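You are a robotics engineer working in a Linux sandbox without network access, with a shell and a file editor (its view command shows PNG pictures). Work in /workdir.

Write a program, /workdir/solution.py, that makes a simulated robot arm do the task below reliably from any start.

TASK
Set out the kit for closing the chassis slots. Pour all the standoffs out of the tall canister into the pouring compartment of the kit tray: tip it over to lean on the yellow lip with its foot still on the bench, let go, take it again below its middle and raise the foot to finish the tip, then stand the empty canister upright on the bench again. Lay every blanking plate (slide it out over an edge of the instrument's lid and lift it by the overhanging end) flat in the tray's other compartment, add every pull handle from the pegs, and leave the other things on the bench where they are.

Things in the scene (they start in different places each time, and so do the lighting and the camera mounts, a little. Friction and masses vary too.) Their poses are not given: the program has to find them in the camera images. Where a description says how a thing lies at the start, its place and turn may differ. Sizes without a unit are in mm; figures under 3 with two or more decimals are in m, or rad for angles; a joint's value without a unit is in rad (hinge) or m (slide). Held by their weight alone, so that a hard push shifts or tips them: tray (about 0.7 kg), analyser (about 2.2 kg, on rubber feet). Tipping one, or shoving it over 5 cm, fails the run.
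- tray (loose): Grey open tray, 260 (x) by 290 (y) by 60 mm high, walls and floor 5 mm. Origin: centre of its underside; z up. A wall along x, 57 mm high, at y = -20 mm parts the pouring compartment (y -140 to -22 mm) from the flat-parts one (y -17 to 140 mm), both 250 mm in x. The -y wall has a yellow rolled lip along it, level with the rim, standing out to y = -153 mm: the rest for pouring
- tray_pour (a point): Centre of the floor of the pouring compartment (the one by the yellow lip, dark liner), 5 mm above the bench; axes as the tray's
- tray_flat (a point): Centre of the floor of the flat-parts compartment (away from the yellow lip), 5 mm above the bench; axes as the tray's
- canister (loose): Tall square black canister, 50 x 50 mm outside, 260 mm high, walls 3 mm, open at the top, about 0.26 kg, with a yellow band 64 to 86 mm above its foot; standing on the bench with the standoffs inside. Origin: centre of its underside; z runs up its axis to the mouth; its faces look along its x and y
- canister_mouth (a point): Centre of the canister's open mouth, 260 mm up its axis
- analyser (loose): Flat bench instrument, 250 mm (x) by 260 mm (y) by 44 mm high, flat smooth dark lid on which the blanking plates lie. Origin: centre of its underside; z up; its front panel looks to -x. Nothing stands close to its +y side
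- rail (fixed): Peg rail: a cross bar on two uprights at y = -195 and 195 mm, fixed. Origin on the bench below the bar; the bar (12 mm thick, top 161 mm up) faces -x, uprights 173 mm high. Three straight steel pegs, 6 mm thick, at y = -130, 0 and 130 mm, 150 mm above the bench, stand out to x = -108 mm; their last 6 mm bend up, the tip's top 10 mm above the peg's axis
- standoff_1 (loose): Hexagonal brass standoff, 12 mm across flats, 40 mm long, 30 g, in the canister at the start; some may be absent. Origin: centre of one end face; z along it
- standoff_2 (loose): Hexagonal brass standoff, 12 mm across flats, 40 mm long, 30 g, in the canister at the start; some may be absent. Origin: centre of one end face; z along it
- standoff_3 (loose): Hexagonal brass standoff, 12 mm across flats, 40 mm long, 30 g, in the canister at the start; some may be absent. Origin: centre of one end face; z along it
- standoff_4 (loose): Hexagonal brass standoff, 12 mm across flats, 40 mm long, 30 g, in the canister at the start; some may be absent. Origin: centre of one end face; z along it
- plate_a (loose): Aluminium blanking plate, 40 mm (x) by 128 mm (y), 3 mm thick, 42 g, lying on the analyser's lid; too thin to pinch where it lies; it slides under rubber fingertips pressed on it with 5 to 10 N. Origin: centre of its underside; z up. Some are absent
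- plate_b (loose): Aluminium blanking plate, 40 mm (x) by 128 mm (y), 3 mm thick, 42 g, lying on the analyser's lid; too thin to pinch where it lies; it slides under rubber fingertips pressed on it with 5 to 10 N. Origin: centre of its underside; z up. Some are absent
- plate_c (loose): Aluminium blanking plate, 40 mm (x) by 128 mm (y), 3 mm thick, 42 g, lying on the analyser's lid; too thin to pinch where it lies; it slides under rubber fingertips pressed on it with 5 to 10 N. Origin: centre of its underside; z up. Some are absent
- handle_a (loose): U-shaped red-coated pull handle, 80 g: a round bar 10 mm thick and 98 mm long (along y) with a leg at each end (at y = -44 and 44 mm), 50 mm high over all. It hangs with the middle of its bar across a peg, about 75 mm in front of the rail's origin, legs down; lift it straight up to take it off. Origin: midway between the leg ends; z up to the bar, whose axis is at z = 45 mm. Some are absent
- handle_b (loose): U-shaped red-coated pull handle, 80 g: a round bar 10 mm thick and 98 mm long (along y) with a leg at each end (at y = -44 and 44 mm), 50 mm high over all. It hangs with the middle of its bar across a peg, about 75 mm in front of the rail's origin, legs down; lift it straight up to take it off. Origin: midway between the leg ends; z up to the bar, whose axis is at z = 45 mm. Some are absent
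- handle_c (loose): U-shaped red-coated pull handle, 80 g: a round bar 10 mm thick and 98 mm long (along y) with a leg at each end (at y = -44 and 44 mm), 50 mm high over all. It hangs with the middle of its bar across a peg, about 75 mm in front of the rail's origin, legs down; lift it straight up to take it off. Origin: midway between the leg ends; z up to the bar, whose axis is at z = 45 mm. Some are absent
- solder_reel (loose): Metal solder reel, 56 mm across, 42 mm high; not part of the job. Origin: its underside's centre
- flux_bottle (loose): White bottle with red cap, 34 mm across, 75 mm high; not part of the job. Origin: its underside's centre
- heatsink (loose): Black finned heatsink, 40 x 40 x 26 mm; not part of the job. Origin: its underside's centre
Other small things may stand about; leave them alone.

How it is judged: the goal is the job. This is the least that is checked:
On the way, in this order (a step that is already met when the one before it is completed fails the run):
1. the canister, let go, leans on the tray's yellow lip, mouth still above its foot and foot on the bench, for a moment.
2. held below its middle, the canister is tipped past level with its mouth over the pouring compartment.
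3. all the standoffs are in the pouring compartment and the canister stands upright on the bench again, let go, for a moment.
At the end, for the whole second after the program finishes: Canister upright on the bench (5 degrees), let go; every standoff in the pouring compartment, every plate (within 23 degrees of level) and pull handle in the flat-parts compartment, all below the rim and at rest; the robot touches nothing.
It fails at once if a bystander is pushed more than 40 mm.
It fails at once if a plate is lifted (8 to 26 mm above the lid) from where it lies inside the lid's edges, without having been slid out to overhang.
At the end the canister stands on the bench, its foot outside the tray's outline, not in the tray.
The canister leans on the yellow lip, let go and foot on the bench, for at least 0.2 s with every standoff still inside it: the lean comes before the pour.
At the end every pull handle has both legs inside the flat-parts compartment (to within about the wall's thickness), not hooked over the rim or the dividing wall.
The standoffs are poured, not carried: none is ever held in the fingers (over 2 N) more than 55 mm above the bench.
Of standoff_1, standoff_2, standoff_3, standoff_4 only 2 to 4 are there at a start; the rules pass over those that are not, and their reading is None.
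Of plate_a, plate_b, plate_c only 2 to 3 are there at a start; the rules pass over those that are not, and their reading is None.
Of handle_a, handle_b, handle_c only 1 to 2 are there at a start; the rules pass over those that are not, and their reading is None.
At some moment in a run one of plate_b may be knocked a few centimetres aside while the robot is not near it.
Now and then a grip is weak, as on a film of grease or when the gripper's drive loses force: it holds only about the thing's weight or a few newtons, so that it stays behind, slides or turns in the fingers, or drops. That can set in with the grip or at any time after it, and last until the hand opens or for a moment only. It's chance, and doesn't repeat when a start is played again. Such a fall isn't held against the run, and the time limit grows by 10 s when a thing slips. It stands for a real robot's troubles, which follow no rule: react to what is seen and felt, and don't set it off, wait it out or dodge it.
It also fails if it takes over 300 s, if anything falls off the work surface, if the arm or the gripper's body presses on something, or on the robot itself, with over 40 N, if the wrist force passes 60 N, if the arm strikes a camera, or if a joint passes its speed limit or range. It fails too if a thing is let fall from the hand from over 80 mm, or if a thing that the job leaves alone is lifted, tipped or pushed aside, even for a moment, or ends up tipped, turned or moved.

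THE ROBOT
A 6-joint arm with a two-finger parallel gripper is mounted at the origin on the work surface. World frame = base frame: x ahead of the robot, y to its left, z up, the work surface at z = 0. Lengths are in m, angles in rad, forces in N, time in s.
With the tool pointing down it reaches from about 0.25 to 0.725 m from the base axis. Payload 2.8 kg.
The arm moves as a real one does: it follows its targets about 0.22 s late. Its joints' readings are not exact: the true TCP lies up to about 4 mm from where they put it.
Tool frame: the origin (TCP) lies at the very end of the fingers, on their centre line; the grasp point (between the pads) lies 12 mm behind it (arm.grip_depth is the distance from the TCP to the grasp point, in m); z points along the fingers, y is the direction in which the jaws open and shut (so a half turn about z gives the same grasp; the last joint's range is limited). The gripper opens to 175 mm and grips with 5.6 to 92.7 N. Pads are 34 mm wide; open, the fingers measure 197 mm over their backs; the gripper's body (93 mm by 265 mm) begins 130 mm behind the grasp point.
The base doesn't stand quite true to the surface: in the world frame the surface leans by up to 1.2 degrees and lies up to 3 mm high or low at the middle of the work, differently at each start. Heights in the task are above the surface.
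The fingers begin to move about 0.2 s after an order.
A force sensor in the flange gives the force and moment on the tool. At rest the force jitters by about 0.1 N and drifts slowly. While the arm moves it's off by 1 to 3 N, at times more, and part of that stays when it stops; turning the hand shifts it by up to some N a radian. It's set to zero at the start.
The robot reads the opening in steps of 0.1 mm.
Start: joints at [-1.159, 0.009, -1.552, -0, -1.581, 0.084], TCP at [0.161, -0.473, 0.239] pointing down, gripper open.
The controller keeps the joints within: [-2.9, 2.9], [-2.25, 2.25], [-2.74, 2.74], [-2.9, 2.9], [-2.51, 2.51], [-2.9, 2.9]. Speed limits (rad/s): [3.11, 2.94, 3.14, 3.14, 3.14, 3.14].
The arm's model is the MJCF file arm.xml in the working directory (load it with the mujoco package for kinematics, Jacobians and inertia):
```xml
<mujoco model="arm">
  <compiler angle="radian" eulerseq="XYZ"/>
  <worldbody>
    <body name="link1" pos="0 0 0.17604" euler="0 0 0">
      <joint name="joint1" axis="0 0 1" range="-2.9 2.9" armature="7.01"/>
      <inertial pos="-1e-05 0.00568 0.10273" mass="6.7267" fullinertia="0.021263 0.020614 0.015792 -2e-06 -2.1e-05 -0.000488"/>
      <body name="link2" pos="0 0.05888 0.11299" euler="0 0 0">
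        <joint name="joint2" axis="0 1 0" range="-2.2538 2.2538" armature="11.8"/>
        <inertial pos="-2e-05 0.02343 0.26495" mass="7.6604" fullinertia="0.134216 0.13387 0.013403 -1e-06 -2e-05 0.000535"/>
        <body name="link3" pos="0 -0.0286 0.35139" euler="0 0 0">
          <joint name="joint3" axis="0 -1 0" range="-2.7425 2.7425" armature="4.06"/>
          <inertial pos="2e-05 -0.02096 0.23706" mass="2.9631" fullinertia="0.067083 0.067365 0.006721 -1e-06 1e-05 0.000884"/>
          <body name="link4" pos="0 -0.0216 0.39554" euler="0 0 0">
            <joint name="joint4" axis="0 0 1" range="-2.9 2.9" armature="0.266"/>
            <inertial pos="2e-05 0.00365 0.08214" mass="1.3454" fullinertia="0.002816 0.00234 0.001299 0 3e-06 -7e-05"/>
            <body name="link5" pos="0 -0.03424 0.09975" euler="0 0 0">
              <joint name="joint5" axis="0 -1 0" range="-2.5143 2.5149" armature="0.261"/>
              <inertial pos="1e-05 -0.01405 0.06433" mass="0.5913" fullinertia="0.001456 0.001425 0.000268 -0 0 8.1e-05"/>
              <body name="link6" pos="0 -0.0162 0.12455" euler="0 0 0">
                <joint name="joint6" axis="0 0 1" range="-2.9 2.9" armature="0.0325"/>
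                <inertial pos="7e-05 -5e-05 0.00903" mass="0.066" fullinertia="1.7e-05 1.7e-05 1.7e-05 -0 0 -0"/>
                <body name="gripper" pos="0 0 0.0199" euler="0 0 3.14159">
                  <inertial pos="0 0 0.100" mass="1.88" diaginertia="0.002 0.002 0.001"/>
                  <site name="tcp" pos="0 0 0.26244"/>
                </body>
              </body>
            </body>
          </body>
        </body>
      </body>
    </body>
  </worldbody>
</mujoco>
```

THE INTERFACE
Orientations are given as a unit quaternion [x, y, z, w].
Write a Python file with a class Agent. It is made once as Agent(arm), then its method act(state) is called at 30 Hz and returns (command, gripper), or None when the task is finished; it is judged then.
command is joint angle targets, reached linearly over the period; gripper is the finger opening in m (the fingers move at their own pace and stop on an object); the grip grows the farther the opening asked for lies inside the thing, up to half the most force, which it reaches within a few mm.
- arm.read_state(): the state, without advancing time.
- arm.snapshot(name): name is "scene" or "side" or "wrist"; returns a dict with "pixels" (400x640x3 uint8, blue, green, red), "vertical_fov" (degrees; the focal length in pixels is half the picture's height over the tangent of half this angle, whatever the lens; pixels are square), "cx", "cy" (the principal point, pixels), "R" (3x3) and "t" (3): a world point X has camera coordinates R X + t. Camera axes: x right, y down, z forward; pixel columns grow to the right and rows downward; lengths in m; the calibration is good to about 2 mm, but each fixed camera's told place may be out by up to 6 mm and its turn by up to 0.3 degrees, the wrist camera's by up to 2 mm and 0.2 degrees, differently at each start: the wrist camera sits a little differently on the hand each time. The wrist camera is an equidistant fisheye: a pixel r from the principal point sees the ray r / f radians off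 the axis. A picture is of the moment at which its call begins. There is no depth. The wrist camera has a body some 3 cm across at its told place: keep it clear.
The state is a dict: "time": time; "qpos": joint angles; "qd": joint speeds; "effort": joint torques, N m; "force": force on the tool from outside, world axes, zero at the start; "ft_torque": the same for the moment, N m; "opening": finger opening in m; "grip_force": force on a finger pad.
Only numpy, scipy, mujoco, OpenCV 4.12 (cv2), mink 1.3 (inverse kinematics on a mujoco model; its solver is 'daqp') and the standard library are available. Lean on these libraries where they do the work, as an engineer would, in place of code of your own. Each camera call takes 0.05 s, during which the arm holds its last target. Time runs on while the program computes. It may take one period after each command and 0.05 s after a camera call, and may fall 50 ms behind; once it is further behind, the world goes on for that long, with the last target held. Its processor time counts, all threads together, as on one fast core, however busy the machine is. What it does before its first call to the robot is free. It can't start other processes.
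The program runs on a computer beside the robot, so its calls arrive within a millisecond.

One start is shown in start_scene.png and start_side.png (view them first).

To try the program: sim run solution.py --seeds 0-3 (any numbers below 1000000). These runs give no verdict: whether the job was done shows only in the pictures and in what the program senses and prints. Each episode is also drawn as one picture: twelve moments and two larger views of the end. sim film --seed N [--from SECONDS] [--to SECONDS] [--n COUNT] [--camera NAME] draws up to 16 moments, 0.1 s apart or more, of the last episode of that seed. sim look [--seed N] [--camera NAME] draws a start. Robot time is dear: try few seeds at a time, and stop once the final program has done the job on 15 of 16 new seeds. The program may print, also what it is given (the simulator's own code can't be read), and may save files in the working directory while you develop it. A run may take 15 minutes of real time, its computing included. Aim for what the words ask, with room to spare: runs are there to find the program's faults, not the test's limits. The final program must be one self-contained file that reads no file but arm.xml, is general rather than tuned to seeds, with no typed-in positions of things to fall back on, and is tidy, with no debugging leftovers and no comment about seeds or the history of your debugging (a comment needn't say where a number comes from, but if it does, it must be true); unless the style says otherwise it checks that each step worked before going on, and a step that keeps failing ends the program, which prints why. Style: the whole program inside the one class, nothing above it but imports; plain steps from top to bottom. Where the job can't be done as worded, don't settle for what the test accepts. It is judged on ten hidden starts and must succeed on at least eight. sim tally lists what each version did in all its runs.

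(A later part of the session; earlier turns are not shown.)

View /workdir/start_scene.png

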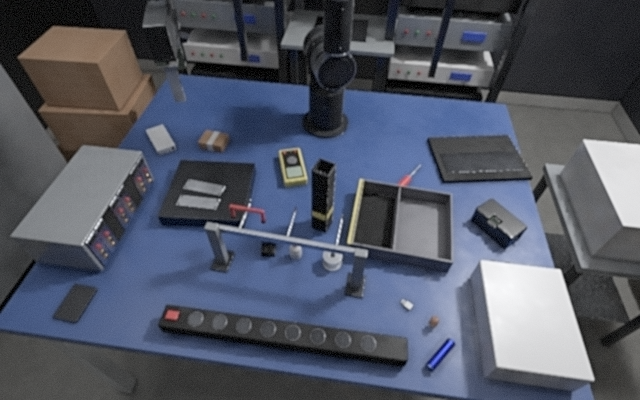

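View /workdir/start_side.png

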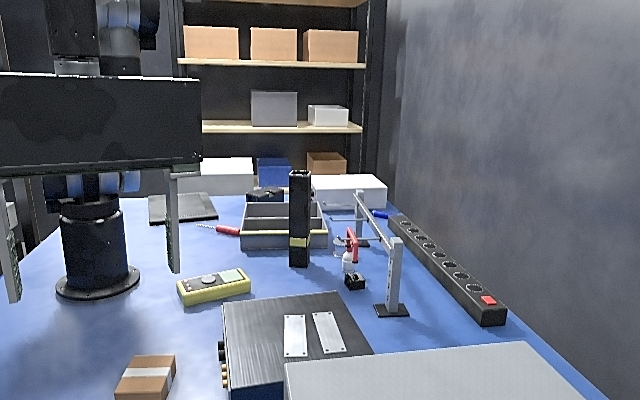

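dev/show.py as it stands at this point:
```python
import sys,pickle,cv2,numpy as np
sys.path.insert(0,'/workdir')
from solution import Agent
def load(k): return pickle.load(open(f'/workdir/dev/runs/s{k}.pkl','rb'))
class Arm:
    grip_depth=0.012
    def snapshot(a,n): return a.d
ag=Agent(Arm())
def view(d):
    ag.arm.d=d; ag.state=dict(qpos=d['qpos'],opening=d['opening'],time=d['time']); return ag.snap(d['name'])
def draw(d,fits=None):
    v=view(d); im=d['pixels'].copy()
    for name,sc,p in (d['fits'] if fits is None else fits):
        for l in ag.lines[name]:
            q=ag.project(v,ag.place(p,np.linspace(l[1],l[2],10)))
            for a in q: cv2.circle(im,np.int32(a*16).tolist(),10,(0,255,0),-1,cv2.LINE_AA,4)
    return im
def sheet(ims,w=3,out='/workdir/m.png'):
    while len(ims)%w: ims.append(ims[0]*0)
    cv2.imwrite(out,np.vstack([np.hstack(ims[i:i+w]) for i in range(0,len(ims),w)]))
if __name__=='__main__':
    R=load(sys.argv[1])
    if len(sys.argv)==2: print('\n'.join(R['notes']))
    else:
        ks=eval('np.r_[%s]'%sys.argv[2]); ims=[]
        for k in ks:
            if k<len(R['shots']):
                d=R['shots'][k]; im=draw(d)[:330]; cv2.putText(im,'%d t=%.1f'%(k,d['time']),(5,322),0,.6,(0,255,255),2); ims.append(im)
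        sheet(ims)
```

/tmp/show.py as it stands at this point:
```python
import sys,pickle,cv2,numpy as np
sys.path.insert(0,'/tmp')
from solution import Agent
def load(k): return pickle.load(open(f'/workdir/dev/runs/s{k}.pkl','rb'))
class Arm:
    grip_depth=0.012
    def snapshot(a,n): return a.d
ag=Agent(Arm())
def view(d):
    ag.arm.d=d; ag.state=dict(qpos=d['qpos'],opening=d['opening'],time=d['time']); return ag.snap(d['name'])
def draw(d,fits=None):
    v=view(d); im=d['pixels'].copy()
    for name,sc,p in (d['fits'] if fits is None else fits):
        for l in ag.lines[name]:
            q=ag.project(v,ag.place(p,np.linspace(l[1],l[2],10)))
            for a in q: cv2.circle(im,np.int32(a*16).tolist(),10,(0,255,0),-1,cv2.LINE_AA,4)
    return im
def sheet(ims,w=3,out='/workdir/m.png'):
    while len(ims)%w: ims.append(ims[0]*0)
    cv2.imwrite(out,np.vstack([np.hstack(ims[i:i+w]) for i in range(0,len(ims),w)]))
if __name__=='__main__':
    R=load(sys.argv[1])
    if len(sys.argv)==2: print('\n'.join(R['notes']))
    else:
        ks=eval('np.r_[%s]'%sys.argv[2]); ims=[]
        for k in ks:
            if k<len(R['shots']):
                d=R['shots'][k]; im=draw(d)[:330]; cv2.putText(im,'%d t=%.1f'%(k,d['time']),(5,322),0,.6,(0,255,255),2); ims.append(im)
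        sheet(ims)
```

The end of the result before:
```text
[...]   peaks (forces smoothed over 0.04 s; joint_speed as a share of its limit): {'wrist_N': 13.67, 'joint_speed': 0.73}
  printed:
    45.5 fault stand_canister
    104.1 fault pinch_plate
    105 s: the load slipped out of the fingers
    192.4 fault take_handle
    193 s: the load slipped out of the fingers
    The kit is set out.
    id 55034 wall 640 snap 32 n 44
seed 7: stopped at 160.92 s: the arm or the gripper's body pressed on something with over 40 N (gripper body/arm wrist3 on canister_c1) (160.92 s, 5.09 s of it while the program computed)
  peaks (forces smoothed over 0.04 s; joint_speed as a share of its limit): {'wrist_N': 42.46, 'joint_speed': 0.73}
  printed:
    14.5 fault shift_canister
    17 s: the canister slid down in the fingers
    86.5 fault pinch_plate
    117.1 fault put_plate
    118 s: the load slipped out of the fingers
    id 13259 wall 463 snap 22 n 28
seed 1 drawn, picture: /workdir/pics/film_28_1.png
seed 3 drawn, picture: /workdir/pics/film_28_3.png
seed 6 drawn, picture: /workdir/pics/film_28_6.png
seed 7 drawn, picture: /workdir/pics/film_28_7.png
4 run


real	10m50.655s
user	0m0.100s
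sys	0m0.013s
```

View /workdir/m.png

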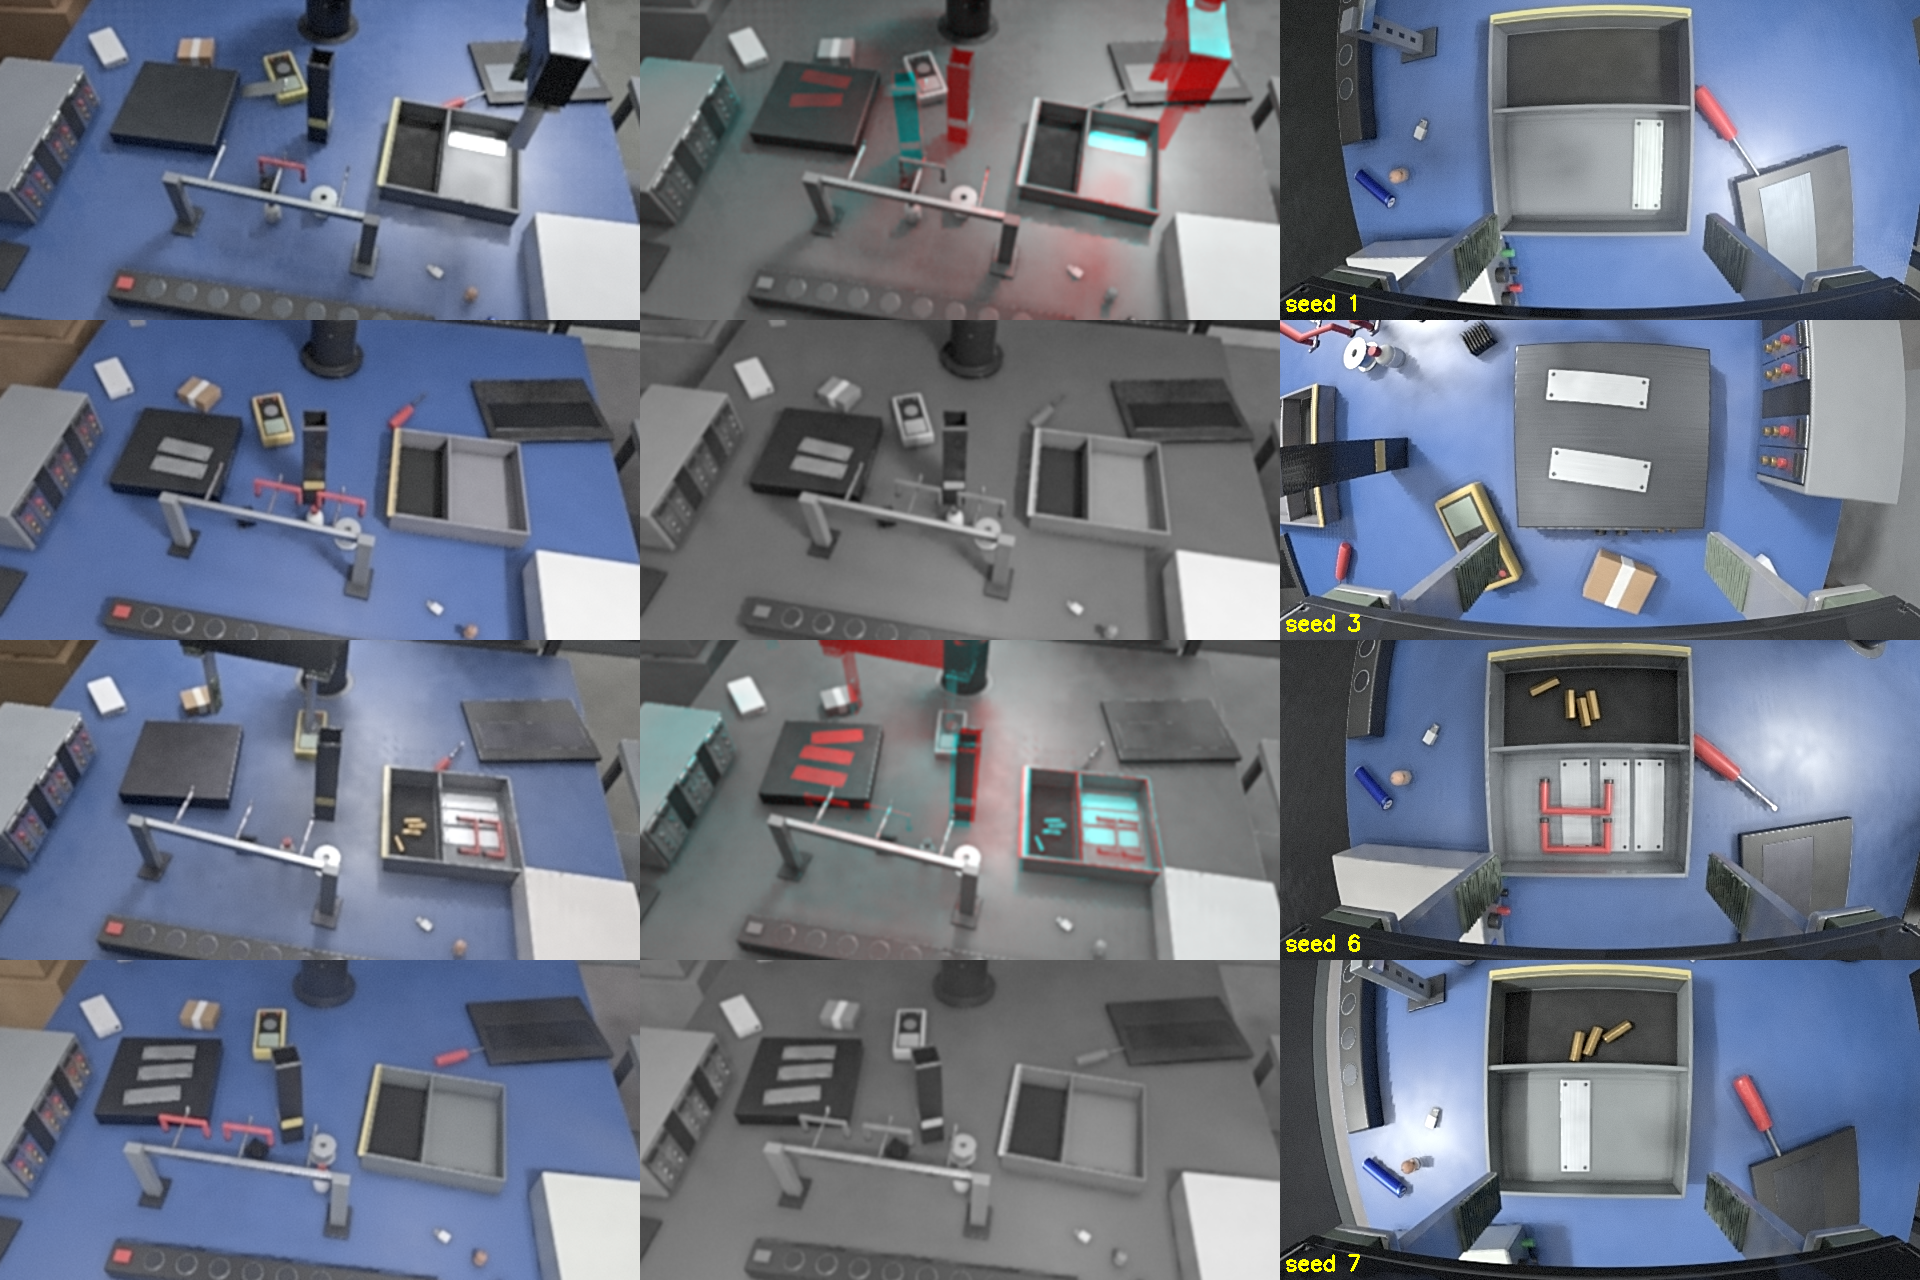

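```bash
cd /workdir; python dev/show.py 3 | grep -v "fit.*] -\?0.[0-3]" | awk '$1>15' | cut -c1-170; echo; python dev/show.py 1 | grep -v "fit \(plate\|lid\|tray\)" | awk '$1>10 && $1<75' | cut -c1-130;  python dev/show.py 1 | awk '$1>115' | cut -c1-130; echo; python dev/show.py 7 | grep -v "fit.*] -\?0.[0-3]" | awk '$1>80' | cut -c1-150; sim film --seed 3 --from 69.5 --to 72.7 --n 8 --camera side
```

```text
  16.3 < feel True hand [ 0.4359 -0.0004  0.2097  1.5728  0.85  ] open 0.0499 grip 46.4
  18.0 ## FAULT lean_canister
  22.1 < feel False hand [ 0.4355  0.211   0.0748  1.5728 -0.4434] open 0.0541 grip 0.1
  23.5 > locate_canister
  25.3   fit canister [5] 0.48 [ 0.4332 -0.0079  0.0222 -0.0166 -1.3245  0.    ] d [  3  -2   0  21 -65   0]
  25.3 < locate_canister view hand [0.4358 0.0704 0.2    1.5728 0.    ] open 0.1200 grip 0.0
  25.3 > pour
  28.5 < close None hand [0.4347 0.0831 0.038  1.5542 0.    ] open 0.0499 grip 46.1
  38.6 < feel True hand [0.4347 0.0831 0.038  1.5542 0.    ] open 0.0499 grip 46.3
  40.0 > locate_canister
  41.3   fit canister [6] 0.56 [ 0.4318 -0.005   0.0222 -0.0132 -1.2675  0.    ] d [-1  0  0  3 -8  0]
  41.3 < locate_canister view hand [0.4342 0.0528 0.2    1.5542 0.    ] open 0.1200 grip 0.0
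  41.3 > stand_canister
  44.7 < close None hand [ 0.4344  0.1958  0.0747  1.5576 -0.4234] open 0.0499 grip 46.1
  49.3 < feel True hand [ 0.4316 -0.014   0.2084  1.5576  0.85  ] open 0.0499 grip 46.3
  50.7 > locate_canister
  52.6   fit mouth [7] 0.58 [ 0.4247 -0.0301  0.001  -0.0188  0.      0.    ] d [ 0  0  0 -6  0  0]
  52.6 < locate_canister view hand [ 0.4304 -0.1057  0.31    1.5576  0.    ] open 0.1200 grip 0.0
  52.6 brass 0.0525 7
  52.6 > shift_canister
  55.8 < close None hand [ 0.4248 -0.0215  0.2084  1.552   0.85  ] open 0.0499 grip 46.2
  58.9 < feel True hand [0.4246 0.0485 0.2092 1.5728 0.85  ] open 0.0499 grip 46.2
  60.3 > locate_canister
  62.2   fit mouth [8] 0.56 [ 0.4197  0.0413  0.0018 -0.0047  0.      0.    ] d [ 0 -1  0 -7  0  0]
  62.2 < locate_canister view hand [ 0.4248 -0.0431  0.31    1.5728  0.    ] open 0.1200 grip 0.0
  62.2 brass 0.0295 8
  62.2 > look_at_lid
  64.9   fit lid [9] 0.52 [ 0.4519 -0.3129 -0.0038  0.0278  0.      0.    ] d [ 4  0  0 -7  0  0]
  64.9   fit plate [9] 0.75 [ 0.5093 -0.292   0.0402 -0.0626  0.      0.    ] d [ 0  0  0 14  0  0]
  64.9   fit plate [9] 0.77 [ 0.4024 -0.2986  0.0402 -0.1168  0.      0.    ] d [ 1 -1  0 12  0  0]
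  64.9   fit plate [9] 0.43 [ 0.5123 -0.247   0.0402 -0.0594  0.      0.    ] d [ 0  0  0 18  0  0]
  64.9 < look_at_lid [array([ 0.4024, -0.2986,  0.0402, -0.1168,  0.    ,  0.    ]), array([ 0.5093, -0.292 ,  0.0402, -0.0626,  0.    ,  0.    ])] hand [ 0.3451 -0.3065 
  64.9 > slide_plate
  68.3 < feel True hand [ 0.5268 -0.2851  0.0464 -0.0626  0.1   ] open 0.0004 grip 4.0
  72.5 !! force [  9.1813  26.4229 -11.8527]

  13.0 < close None hand [ 0.4993 -0.0606  0.2103  1.7701  0.85  ] open 0.0499 grip 46.2
  13.0 ## FAULT shift_canister
  15.6 < feel False hand [ 0.4993 -0.0606  0.2053  1.7701  0.85  ] open 0.0510 grip 0.2
  15.6 > recover
  16.7 > locate_canister
  18.6   fit mouth [5] 0.54 [ 0.5011 -0.0682 -0.0021  0.2009  0.      0.    ] d [0 0 0 2 0 0]
  18.6 < locate_canister view hand [ 0.5174 -0.1504  0.31    1.7701  0.    ] open 0.1200 grip 0.0
  18.6 > lean_canister
  18.6 > shift_canister
  21.9 < close None hand [ 0.4993 -0.0598  0.2053  1.7717  0.85  ] open 0.0499 grip 46.2
  25.4 < feel True hand [ 0.4261 -0.0052  0.2064  1.457   0.85  ] open 0.0499 grip 46.2
  30.4 < feel True hand [ 0.4496  0.2007  0.0818  1.457  -0.3901] open 0.0499 grip 46.3
  31.8 > locate_canister
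  33.5   fit canister [6] 0.56 [ 0.4272  0.0081  0.0273 -0.1113 -1.2502  0.    ] d [ 0 -1  0  2 10  0]
  33.5   fit canister [6] 0.30 [ 0.4298  0.0342  0.0273 -0.1129 -1.1857  0.    ] d [ 0  7  0  1 74  0]
  33.5   fit canister [6] 0.30 [ 0.4267  0.0012  0.0274 -0.0995 -1.3901  0.    ] d [  3   7   0  14 160   0]
  33.5   fit canister [6] 0.30 [ 0.4695 -0.0537  0.0276 -0.1408 -1.403   0.    ] d [  3   0   0  13 147   0]
  33.5 < locate_canister view hand [0.4337 0.0615 0.2    1.457  0.    ] open 0.1200 grip 0.0
  33.5 > pour
  36.9 < close None hand [0.4372 0.0981 0.0445 1.4595 0.    ] open 0.0499 grip 46.2
  39.8 ## FAULT pour
  47.5 < feel False hand [0.4372 0.0981 0.0375 1.4595 0.    ] open 0.0539 grip 0.0
  48.9 > locate_canister
  50.2   fit canister [7] 0.56 [ 0.4226  0.021   0.0273 -0.1496 -1.2331  0.    ] d [ 1  1  0  2 27  0]
  50.2   fit canister [7] 0.14 [ 0.4122 -0.0582  0.0276 -0.1418 -1.347   0.    ] d [  0  -6   0  10 -87   0]
  50.2   fit canister [7] 0.28 [ 0.4214  0.0131  0.0273 -0.1406 -1.3901  0.    ] d [  3   8   0  11 160   0]
  50.2   fit canister [7] 0.26 [ 0.4605 -0.0537  0.0276 -0.1786 -1.4159  0.    ] d [  0  -2   0  13 134   0]
  50.2 < locate_canister view hand [0.4338 0.0677 0.2    1.4595 0.    ] open 0.1200 grip 0.0
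  50.2 > stand_canister
  53.8 < close None hand [ 0.4523  0.2179  0.0859  1.4212 -0.393 ] open 0.0500 grip 46.0
  58.4 < feel True hand [0.4214 0.0128 0.213  1.4212 0.85  ] open 0.0499 grip 46.2
  59.8 > locate_canister
  61.7   fit mouth [8] 0.53 [ 0.4202  0.0036  0.0056 -0.1499  0.      0.    ] d [ 0 -1  0  0  0  0]
  61.7 < locate_canister view hand [ 0.4077 -0.0779  0.31    1.4212  0.    ] open 0.1200 grip 0.0
  61.7 brass 0.0 8
  61.7 > shift_canister
  64.9 < close None hand [0.4215 0.0121 0.213  1.4209 0.85  ] open 0.0499 grip 46.3
  67.9 < feel True hand [0.4212 0.0422 0.2129 1.457  0.85  ] open 0.0499 grip 46.3
  69.3 > locate_canister
  71.2   fit mouth [9] 0.53 [ 0.4206  0.034   0.0055 -0.1112  0.      0.    ] d [-1 -1  0  3  0  0]
  71.2 < locate_canister view hand [ 0.4108 -0.0489  0.31    1.457   0.    ] open 0.1200 grip 0.0
  71.2 brass 0.0 9
  71.2 > look_at_lid
  73.9 < look_at_lid [array([ 0.3653, -0.3699,  0.0487,  0.0321,  0.    ,  0.    ]), array([ 0.3202, -0.327 ,  0.0487, -0.0889,  0
  73.9 > slide_plate
 117.2 > count_in_tray
 118.3   fit plate [17] 0.71 [ 0.394   0.4131  0.01   -0.1175  0.      0.    ] d [ 0  0  0 -7  0  0]
 118.3   fit plate [17] 0.52 [ 0.3917  0.392   0.01   -0.1128  0.      0.    ] d [ 1 -1  0 -3  0  0]
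 118.3   fit plate [17] 0.43 [ 0.3988  0.4537  0.01   -0.1146  0.      0.    ] d [-1  1  0 -5  0  0]
 118.3   fit plate [17] 0.32 [0.4292 0.344  0.01   1.4717 0.     0.    ] d [ 0 -1  0 11  0  0]
 118.3   fit plate [17] 0.27 [0.4431 0.4561 0.01   1.5312 0.     0.    ] d [-2  1  0 18  0  0]
 118.3 < count_in_tray 1 hand [ 0.4582  0.4395  0.2    -1.6782  0.    ] open 0.1750 grip 0.0
 118.3 > look_at_lid
 122.0   fit lid [18] 0.47 [ 0.3888 -0.3301  0.0057 -0.006   0.      0.    ] d [ 0  0  0 -1  0  0]
 122.0   fit plate [18] 0.24 [ 0.3131 -0.1983  0.0497  0.058   0.      0.    ] d [-1  3  0 12  0  0]
 122.0   fit plate [18] 0.25 [ 0.4936 -0.2687  0.0497 -0.0069  0.      0.    ] d [ 3  1  0 -1  0  0]
 122.0   fit plate [18] 0.20 [ 0.4933 -0.3335  0.0497 -0.0042  0.      0.    ] d [2 0 0 2 0 0]
 122.0   fit plate [18] 0.20 [ 0.4934 -0.3074  0.0497 -0.0069  0.      0.    ] d [ 3  2  0 -1  0  0]
 122.0   fit plate [18] 0.20 [ 0.4935 -0.2847  0.0497 -0.0056  0.      0.    ] d [3 3 0 0 0 0]
 122.0 < look_at_lid [] hand [ 0.286  -0.3194  0.2    -0.0053  0.    ] open 0.1750 grip 0.0
 122.0 > find_stray
 126.7   fit plate [19, 20, 21] 0.39 [ 0.518   0.209   0.0611  1.4787  0.0115 -0.0042] d [  0  -1   1 -22  11  -4]
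 126.7   fit plate [1, 2, 3] 0.39 [ 0.5189  0.208   0.0611  1.4787  0.0115 -0.0042] d [ 1 -1  0  0  0  0]
 126.7   fit plate [19, 20, 21] 0.32 [ 0.4874  0.2127  0.0638  1.4708 -0.0138 -0.1637] d [  -1    0    3  -30  -14 -164]
 126.7   fit plate [1, 2, 3] 0.28 [ 0.4865  0.2114  0.0638  1.4708 -0.0138 -0.1637] d [-1 -1  0  0  0  0]
 126.7   fit plate [19, 20, 21] 0.36 [ 0.3006 -0.1206  0.0129  0.1386 -0.2327  0.229 ] d [  -7   -4  -18  104 -233  229]
 126.7   fit plate [1, 2, 3] 0.08 [ 0.3002 -0.1194  0.0129  0.1386 -0.2327  0.229 ] d [0 1 0 0 0 0]
 126.7   fit plate [19, 20, 21] 0.36 [ 0.3009 -0.125   0.0125  0.08   -0.0777  0.1702] d [  2  -2   7  45 -78 170]
 126.7   fit plate [1, 2, 3] 0.06 [ 0.3023 -0.1229  0.0125  0.08   -0.0777  0.1702] d [1 2 0 0 0 0]
 126.7   fit plate [19, 20, 21] 0.33 [ 0.5861  0.4102  0.0184 -0.1085 -0.1385 -0.0691] d [  -1   -1   13   -4 -139  -69]
 126.7   fit plate [1, 2, 3] 0.31 [ 0.5879  0.4086  0.0184 -0.1085 -0.1385 -0.0691] d [ 2 -2  0  0  0  0]
 126.7   fit plate [19, 20, 21] 0.35 [ 0.3086 -0.1108  0.0388  0.0329  0.0923  0.1386] d [  4 -15   8  -2  92 139]
 126.7   fit plate [1, 2, 3] 0.10 [ 0.3107 -0.1126  0.0388  0.0329  0.0923  0.1386] d [ 2 -2  0  0  0  0]
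 126.7 > count_in_tray
 130.7   fit plate [22] 0.71 [ 0.3942  0.4134  0.01   -0.1236  0.      0.    ] d [  1   0   0 -13   0   0]
 130.7   fit plate [22] 0.51 [ 0.3915  0.3919  0.01   -0.1117  0.      0.    ] d [ 1 -1  0 -1  0  0]
 130.7   fit plate [22] 0.43 [ 0.3989  0.4531  0.01   -0.1232  0.      0.    ] d [ -1   1   0 -12   0   0]
 130.7   fit plate [22] 0.31 [0.4305 0.3439 0.01   1.4683 0.     0.    ] d [ 1 -1  0  8  0  0]
 130.7   fit plate [22] 0.25 [0.4433 0.4547 0.01   1.5028 0.     0.    ] d [ -1  -1   0 -10   0   0]
 130.7 < count_in_tray 1 hand [ 0.4582  0.4395  0.2    -1.6782  0.    ] open 0.1750 grip 0.0

  83.4   fit plate [11] 0.72 [ 0.3774 -0.2403  0.0403  0.232   0.      0.    ] d [  0  -1   0 -14   0   0]
  83.4   fit plate [11] 0.42 [ 0.3857 -0.275   0.0403  0.2385  0.      0.    ] d [-1  0  0 -8  0  0]
  83.4 > pinch_plate
  85.8 < feel False hand [ 0.3659 -0.1916  0.0313 -1.3388  0.    ] open 0.0539 grip 0.0
  86.5 < close None hand [ 0.3659 -0.1916  0.0313 -1.3388  0.    ] open 0.0392 grip 46.3
  86.5 ## FAULT pinch_plate
  87.4   fit held plate [12] 0.69 [ 0.3777 -0.2373  0.0609  0.2379  0.0486  0.    ] d [ 0  3 -4  6 49  0]
  88.1 < pinch_plate [0.0472 0.001  0.0046 1.5767 0.0486 0.    ] hand [ 0.3659 -0.1916  0.2    -1.3388  0.    ] open 0.0400 grip 0.1
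  88.1 > put_plate
  90.7   fit tray [13] 0.67 [ 0.4865  0.3025  0.0081 -0.106   0.      0.    ] d [ 1  0  0 -3  0  0]
  94.7 < feel True hand [ 0.4185  0.4189  0.0144 -1.6768  0.    ] open 0.0400 grip 5.9
  97.5 > count_in_tray
  98.7 < count_in_tray 0 hand [ 0.4765  0.397   0.2    -1.6768  0.    ] open 0.1750 grip 0.0
  98.7 > look_at_lid
 102.4   fit lid [15] 0.53 [ 0.4192 -0.3492 -0.0037  0.0852  0.      0.    ] d [-1  0  0 -4  0  0]
 102.4   fit plate [15] 0.79 [ 0.4876 -0.3498  0.0403  0.2359  0.      0.    ] d [-1 -1  0 -6  0  0]
 102.4   fit plate [15] 0.77 [ 0.3399 -0.3485  0.0403  0.2488  0.      0.    ] d [-1  1  0  7  0  0]
 102.4 < look_at_lid [array([ 0.4876, -0.3498,  0.0403,  0.2359,  0.    ,  0.    ]), array([ 0.3399, -0.3485,  0.0403,  0.2488,  0.    ,  0.    ])] ha
 102.4 > slide_plate
 106.0 < feel True hand [ 0.3544 -0.3365  0.0446  0.2488  0.1   ] open 0.0004 grip 4.5
 111.4   fit plate [16] 0.71 [ 0.3338 -0.2445  0.0397  0.2559  0.      0.    ] d [ 2  0  0 14  0  0]
 111.4   fit plate [16] 0.45 [ 0.3405 -0.2703  0.0397  0.2571  0.      0.    ] d [-1  2  0 15  0  0]
 111.4 > pinch_plate
 113.8 < feel False hand [ 0.3211 -0.1961  0.0307 -1.3149  0.    ] open 0.0539 grip 0.0
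 114.5 < close None hand [ 0.3211 -0.1961  0.0307 -1.3149  0.    ] open 0.0392 grip 46.3
 115.4   fit held plate [17] 0.82 [ 0.3345 -0.2447  0.0686  0.2434 -0.0448  0.    ] d [  1   0   4 -13 -45   0]
 116.0 < pinch_plate [ 0.0503  0.0007  0.0129  1.5583 -0.0448  0.    ] hand [ 0.3211 -0.1961  0.2    -1.3149  0.    ] open 0.0392 grip 46.3
 116.0 > put_plate
 117.1 ## FAULT put_plate
 118.0 > recover
 119.5 > count_in_tray
 120.7 < count_in_tray 0 hand [ 0.4765  0.397   0.2    -1.6768  0.    ] open 0.1750 grip 0.0
 120.7 > look_at_lid
 124.3   fit lid [19] 0.51 [ 0.4201 -0.3482 -0.0043  0.0857  0.      0.    ] d [1 1 0 1 0 0]
 124.3   fit plate [19] 0.79 [ 0.4876 -0.3497  0.0397  0.2359  0.      0.    ] d [-1  2  0 -7  0  0]
 124.3 < look_at_lid [array([ 0.4876, -0.3497,  0.0397,  0.2359,  0.    ,  0.    ])] hand [ 0.3157 -0.348   0.2     0.0852  0.    ] open 0.1750 grip 0
 124.3 > slide_plate
 127.7 < feel True hand [ 0.5023 -0.3379  0.0465  0.2359  0.1   ] open 0.0004 grip 3.7
 133.4   fit plate [20] 0.73 [ 0.4783 -0.2299  0.0416  0.2301  0.      0.    ] d [  0  -1   0 -13   0   0]
 133.4   fit plate [20] 0.43 [ 0.4846 -0.2564  0.0416  0.2381  0.      0.    ] d [ 0  0  0 -5  0  0]
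 133.4 > pinch_plate
 135.8 < feel False hand [ 0.4669 -0.1812  0.0326 -1.3407  0.    ] open 0.0539 grip 0.0
 136.5 < close None hand [ 0.4669 -0.1812  0.0326 -1.3407  0.    ] open 0.0392 grip 46.3
 137.4   fit held plate [21] 0.78 [ 0.4789 -0.2304  0.0684  0.2179 -0.0228  0.    ] d [  1  -1   2 -12 -23   0]
 138.0 < pinch_plate [ 0.0506  0.0005  0.0108  1.5585 -0.0228  0.    ] hand [ 0.4669 -0.1812  0.2    -1.3407  0.    ] open 0.0392 grip 46.3
 138.0 > put_plate
 140.4   fit held plate [22] 0.65 [ 0.5143  0.3575  0.2115 -0.1222  0.0005  0.    ] d [ 1 -2  1 -4 23  0]
 140.4   fit tray [22] 0.57 [ 0.4896  0.3012  0.0081 -0.1251  0.      0.    ] d [  3  -1   0 -19   0   0]
 144.1 < feel True hand [ 0.5234  0.409   0.0154 -1.6959  0.    ] open 0.0392 grip 52.3
 146.9 > count_in_tray
 148.1   fit plate [23] 0.74 [ 0.5176  0.3587  0.0161 -0.1346  0.      0.    ] d [ -1   1   0 -11   0   0]
 148.1   fit plate [23] 0.51 [ 0.5145  0.3353  0.0161 -0.1358  0.      0.    ] d [ -1  -1   0 -12   0   0]
 148.1   fit plate [23] 0.44 [ 0.5229  0.3973  0.0161 -0.1338  0.      0.    ] d [ -1   1   0 -10   0   0]
 148.1 < count_in_tray 1 hand [ 0.4814  0.396   0.2    -1.6959  0.    ] open 0.1750 grip 0.0
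 148.1 > look_at_lid
 151.8   fit lid [24] 0.54 [ 0.4194 -0.35   -0.0024  0.079   0.      0.    ] d [-1 -2  0 -7  0  0]
 151.8 < look_at_lid [] hand [ 0.3166 -0.3471  0.2     0.0857  0.    ] open 0.1750 grip 0.0
 151.8 > find_stray
 156.6   fit plate [25, 26, 27] 0.66 [ 0.2846  0.0761 -0.0021 -0.8247  0.1249  0.0091] d [  1   1  -5 -22 125   9]
 156.6   fit plate [25, 26, 27] 0.50 [ 0.3561 -0.1417 -0.0022  0.246   0.0499  0.0915] d [ 0 -1 -5  2 50 91]
 156.6   fit plate [25, 26, 27] 0.48 [ 0.3579 -0.1415  0.003   0.2567  0.0244 -0.0235] d [ -7   2 -25  12  24 -24]
 156.6 < find_stray [ 0.2846  0.0761 -0.0021 -0.8247  0.1249  0.0091] hand [0.42 0.25 0.36 0.   0.  ] open 0.1750 grip 0.0
 156.6 > pick_up_plate
 160.9 !! force [-16.8723  13.8064  27.8249]
picture: /workdir/pics/part_1_3.png
```

View /workdir/pics/part_1_3.png

```bash
cd /workdir; python - <<'E'
import sys; sys.path.insert(0,'dev')
from show import *
np.set_printoptions(precision=3,suppress=True,linewidth=200)
R=load(3); print(R['rail'],R['lid']); print(R['log'][-30::3][:,[0,1,2,3,4,6,7,8,9,10,11,12,13]])
A=load(1)['shots']; B=load(7)['shots']
z=lambda d:cv2.resize(np.uint8(np.clip(d['pixels'][85:185,230:424].astype(float)*2,0,255)),(640,330))
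sheet([z(A[4]),z(A[8]),draw(A[7],[])[:330]]+[draw(d,[])[:330] for d in [A[19],A[20],B[12],B[13],B[25],B[26]]])
print([n for n in load(1)['notes'] if 'brass' in n])
E
```

View /workdir/m.png

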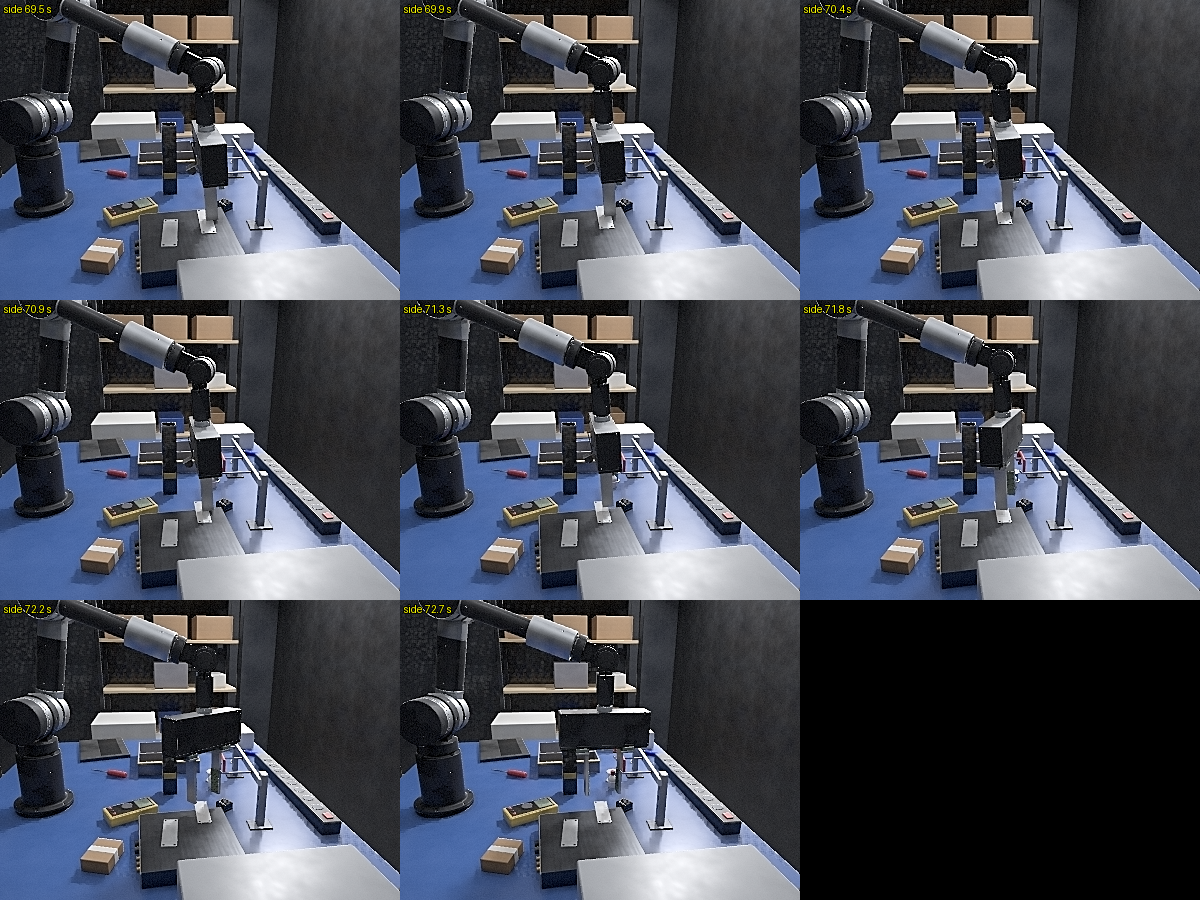

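```text
[ 0.679 -0.035  0.002 -0.07   0.     0.   ] [ 0.452 -0.313 -0.002  0.028  0.     0.   ]
[[71.508  0.522 -0.186  0.066 -0.346  0.523 -0.191  0.063 -0.147  0.094 -2.825  0.39  -0.841]
 [71.608  0.521 -0.183  0.067 -0.47   0.523 -0.189  0.064 -0.22   0.089 -2.091  0.452 -0.259]
 [71.708  0.519 -0.179  0.069 -0.606  0.522 -0.187  0.065 -0.315  0.083 -0.812  0.689 -0.812]
 [71.808  0.518 -0.175  0.07  -0.75   0.521 -0.183  0.067 -0.429  0.077 -1.713  0.484 -0.689]
 [71.908  0.517 -0.171  0.072 -0.897  0.52  -0.18   0.07  -0.556  0.071 -1.404  1.365 -1.263]
 [72.008  0.515 -0.167  0.074 -1.043  0.519 -0.176  0.072 -0.692  0.062 -1.366 -0.173 -1.658]
 [72.108  0.514 -0.163  0.075 -1.182  0.518 -0.172  0.073 -0.834  0.053 -1.383  0.372 -1.428]
 [72.208  0.513 -0.16   0.077 -1.311  0.517 -0.169  0.075 -0.977  0.043 -1.646  0.381 -1.273]
 [72.308  0.512 -0.157  0.078 -1.424  0.515 -0.166  0.076 -1.114  0.036 -0.589 -0.877 -1.093]
 [72.408  0.511 -0.154  0.079 -1.517  0.514 -0.159  0.077 -1.242  0.022  3.786 18.66  -5.663]]
['   9.8 brass 0.0 4', '  61.7 brass 0.0 8', '  71.2 brass 0.0 9']
```

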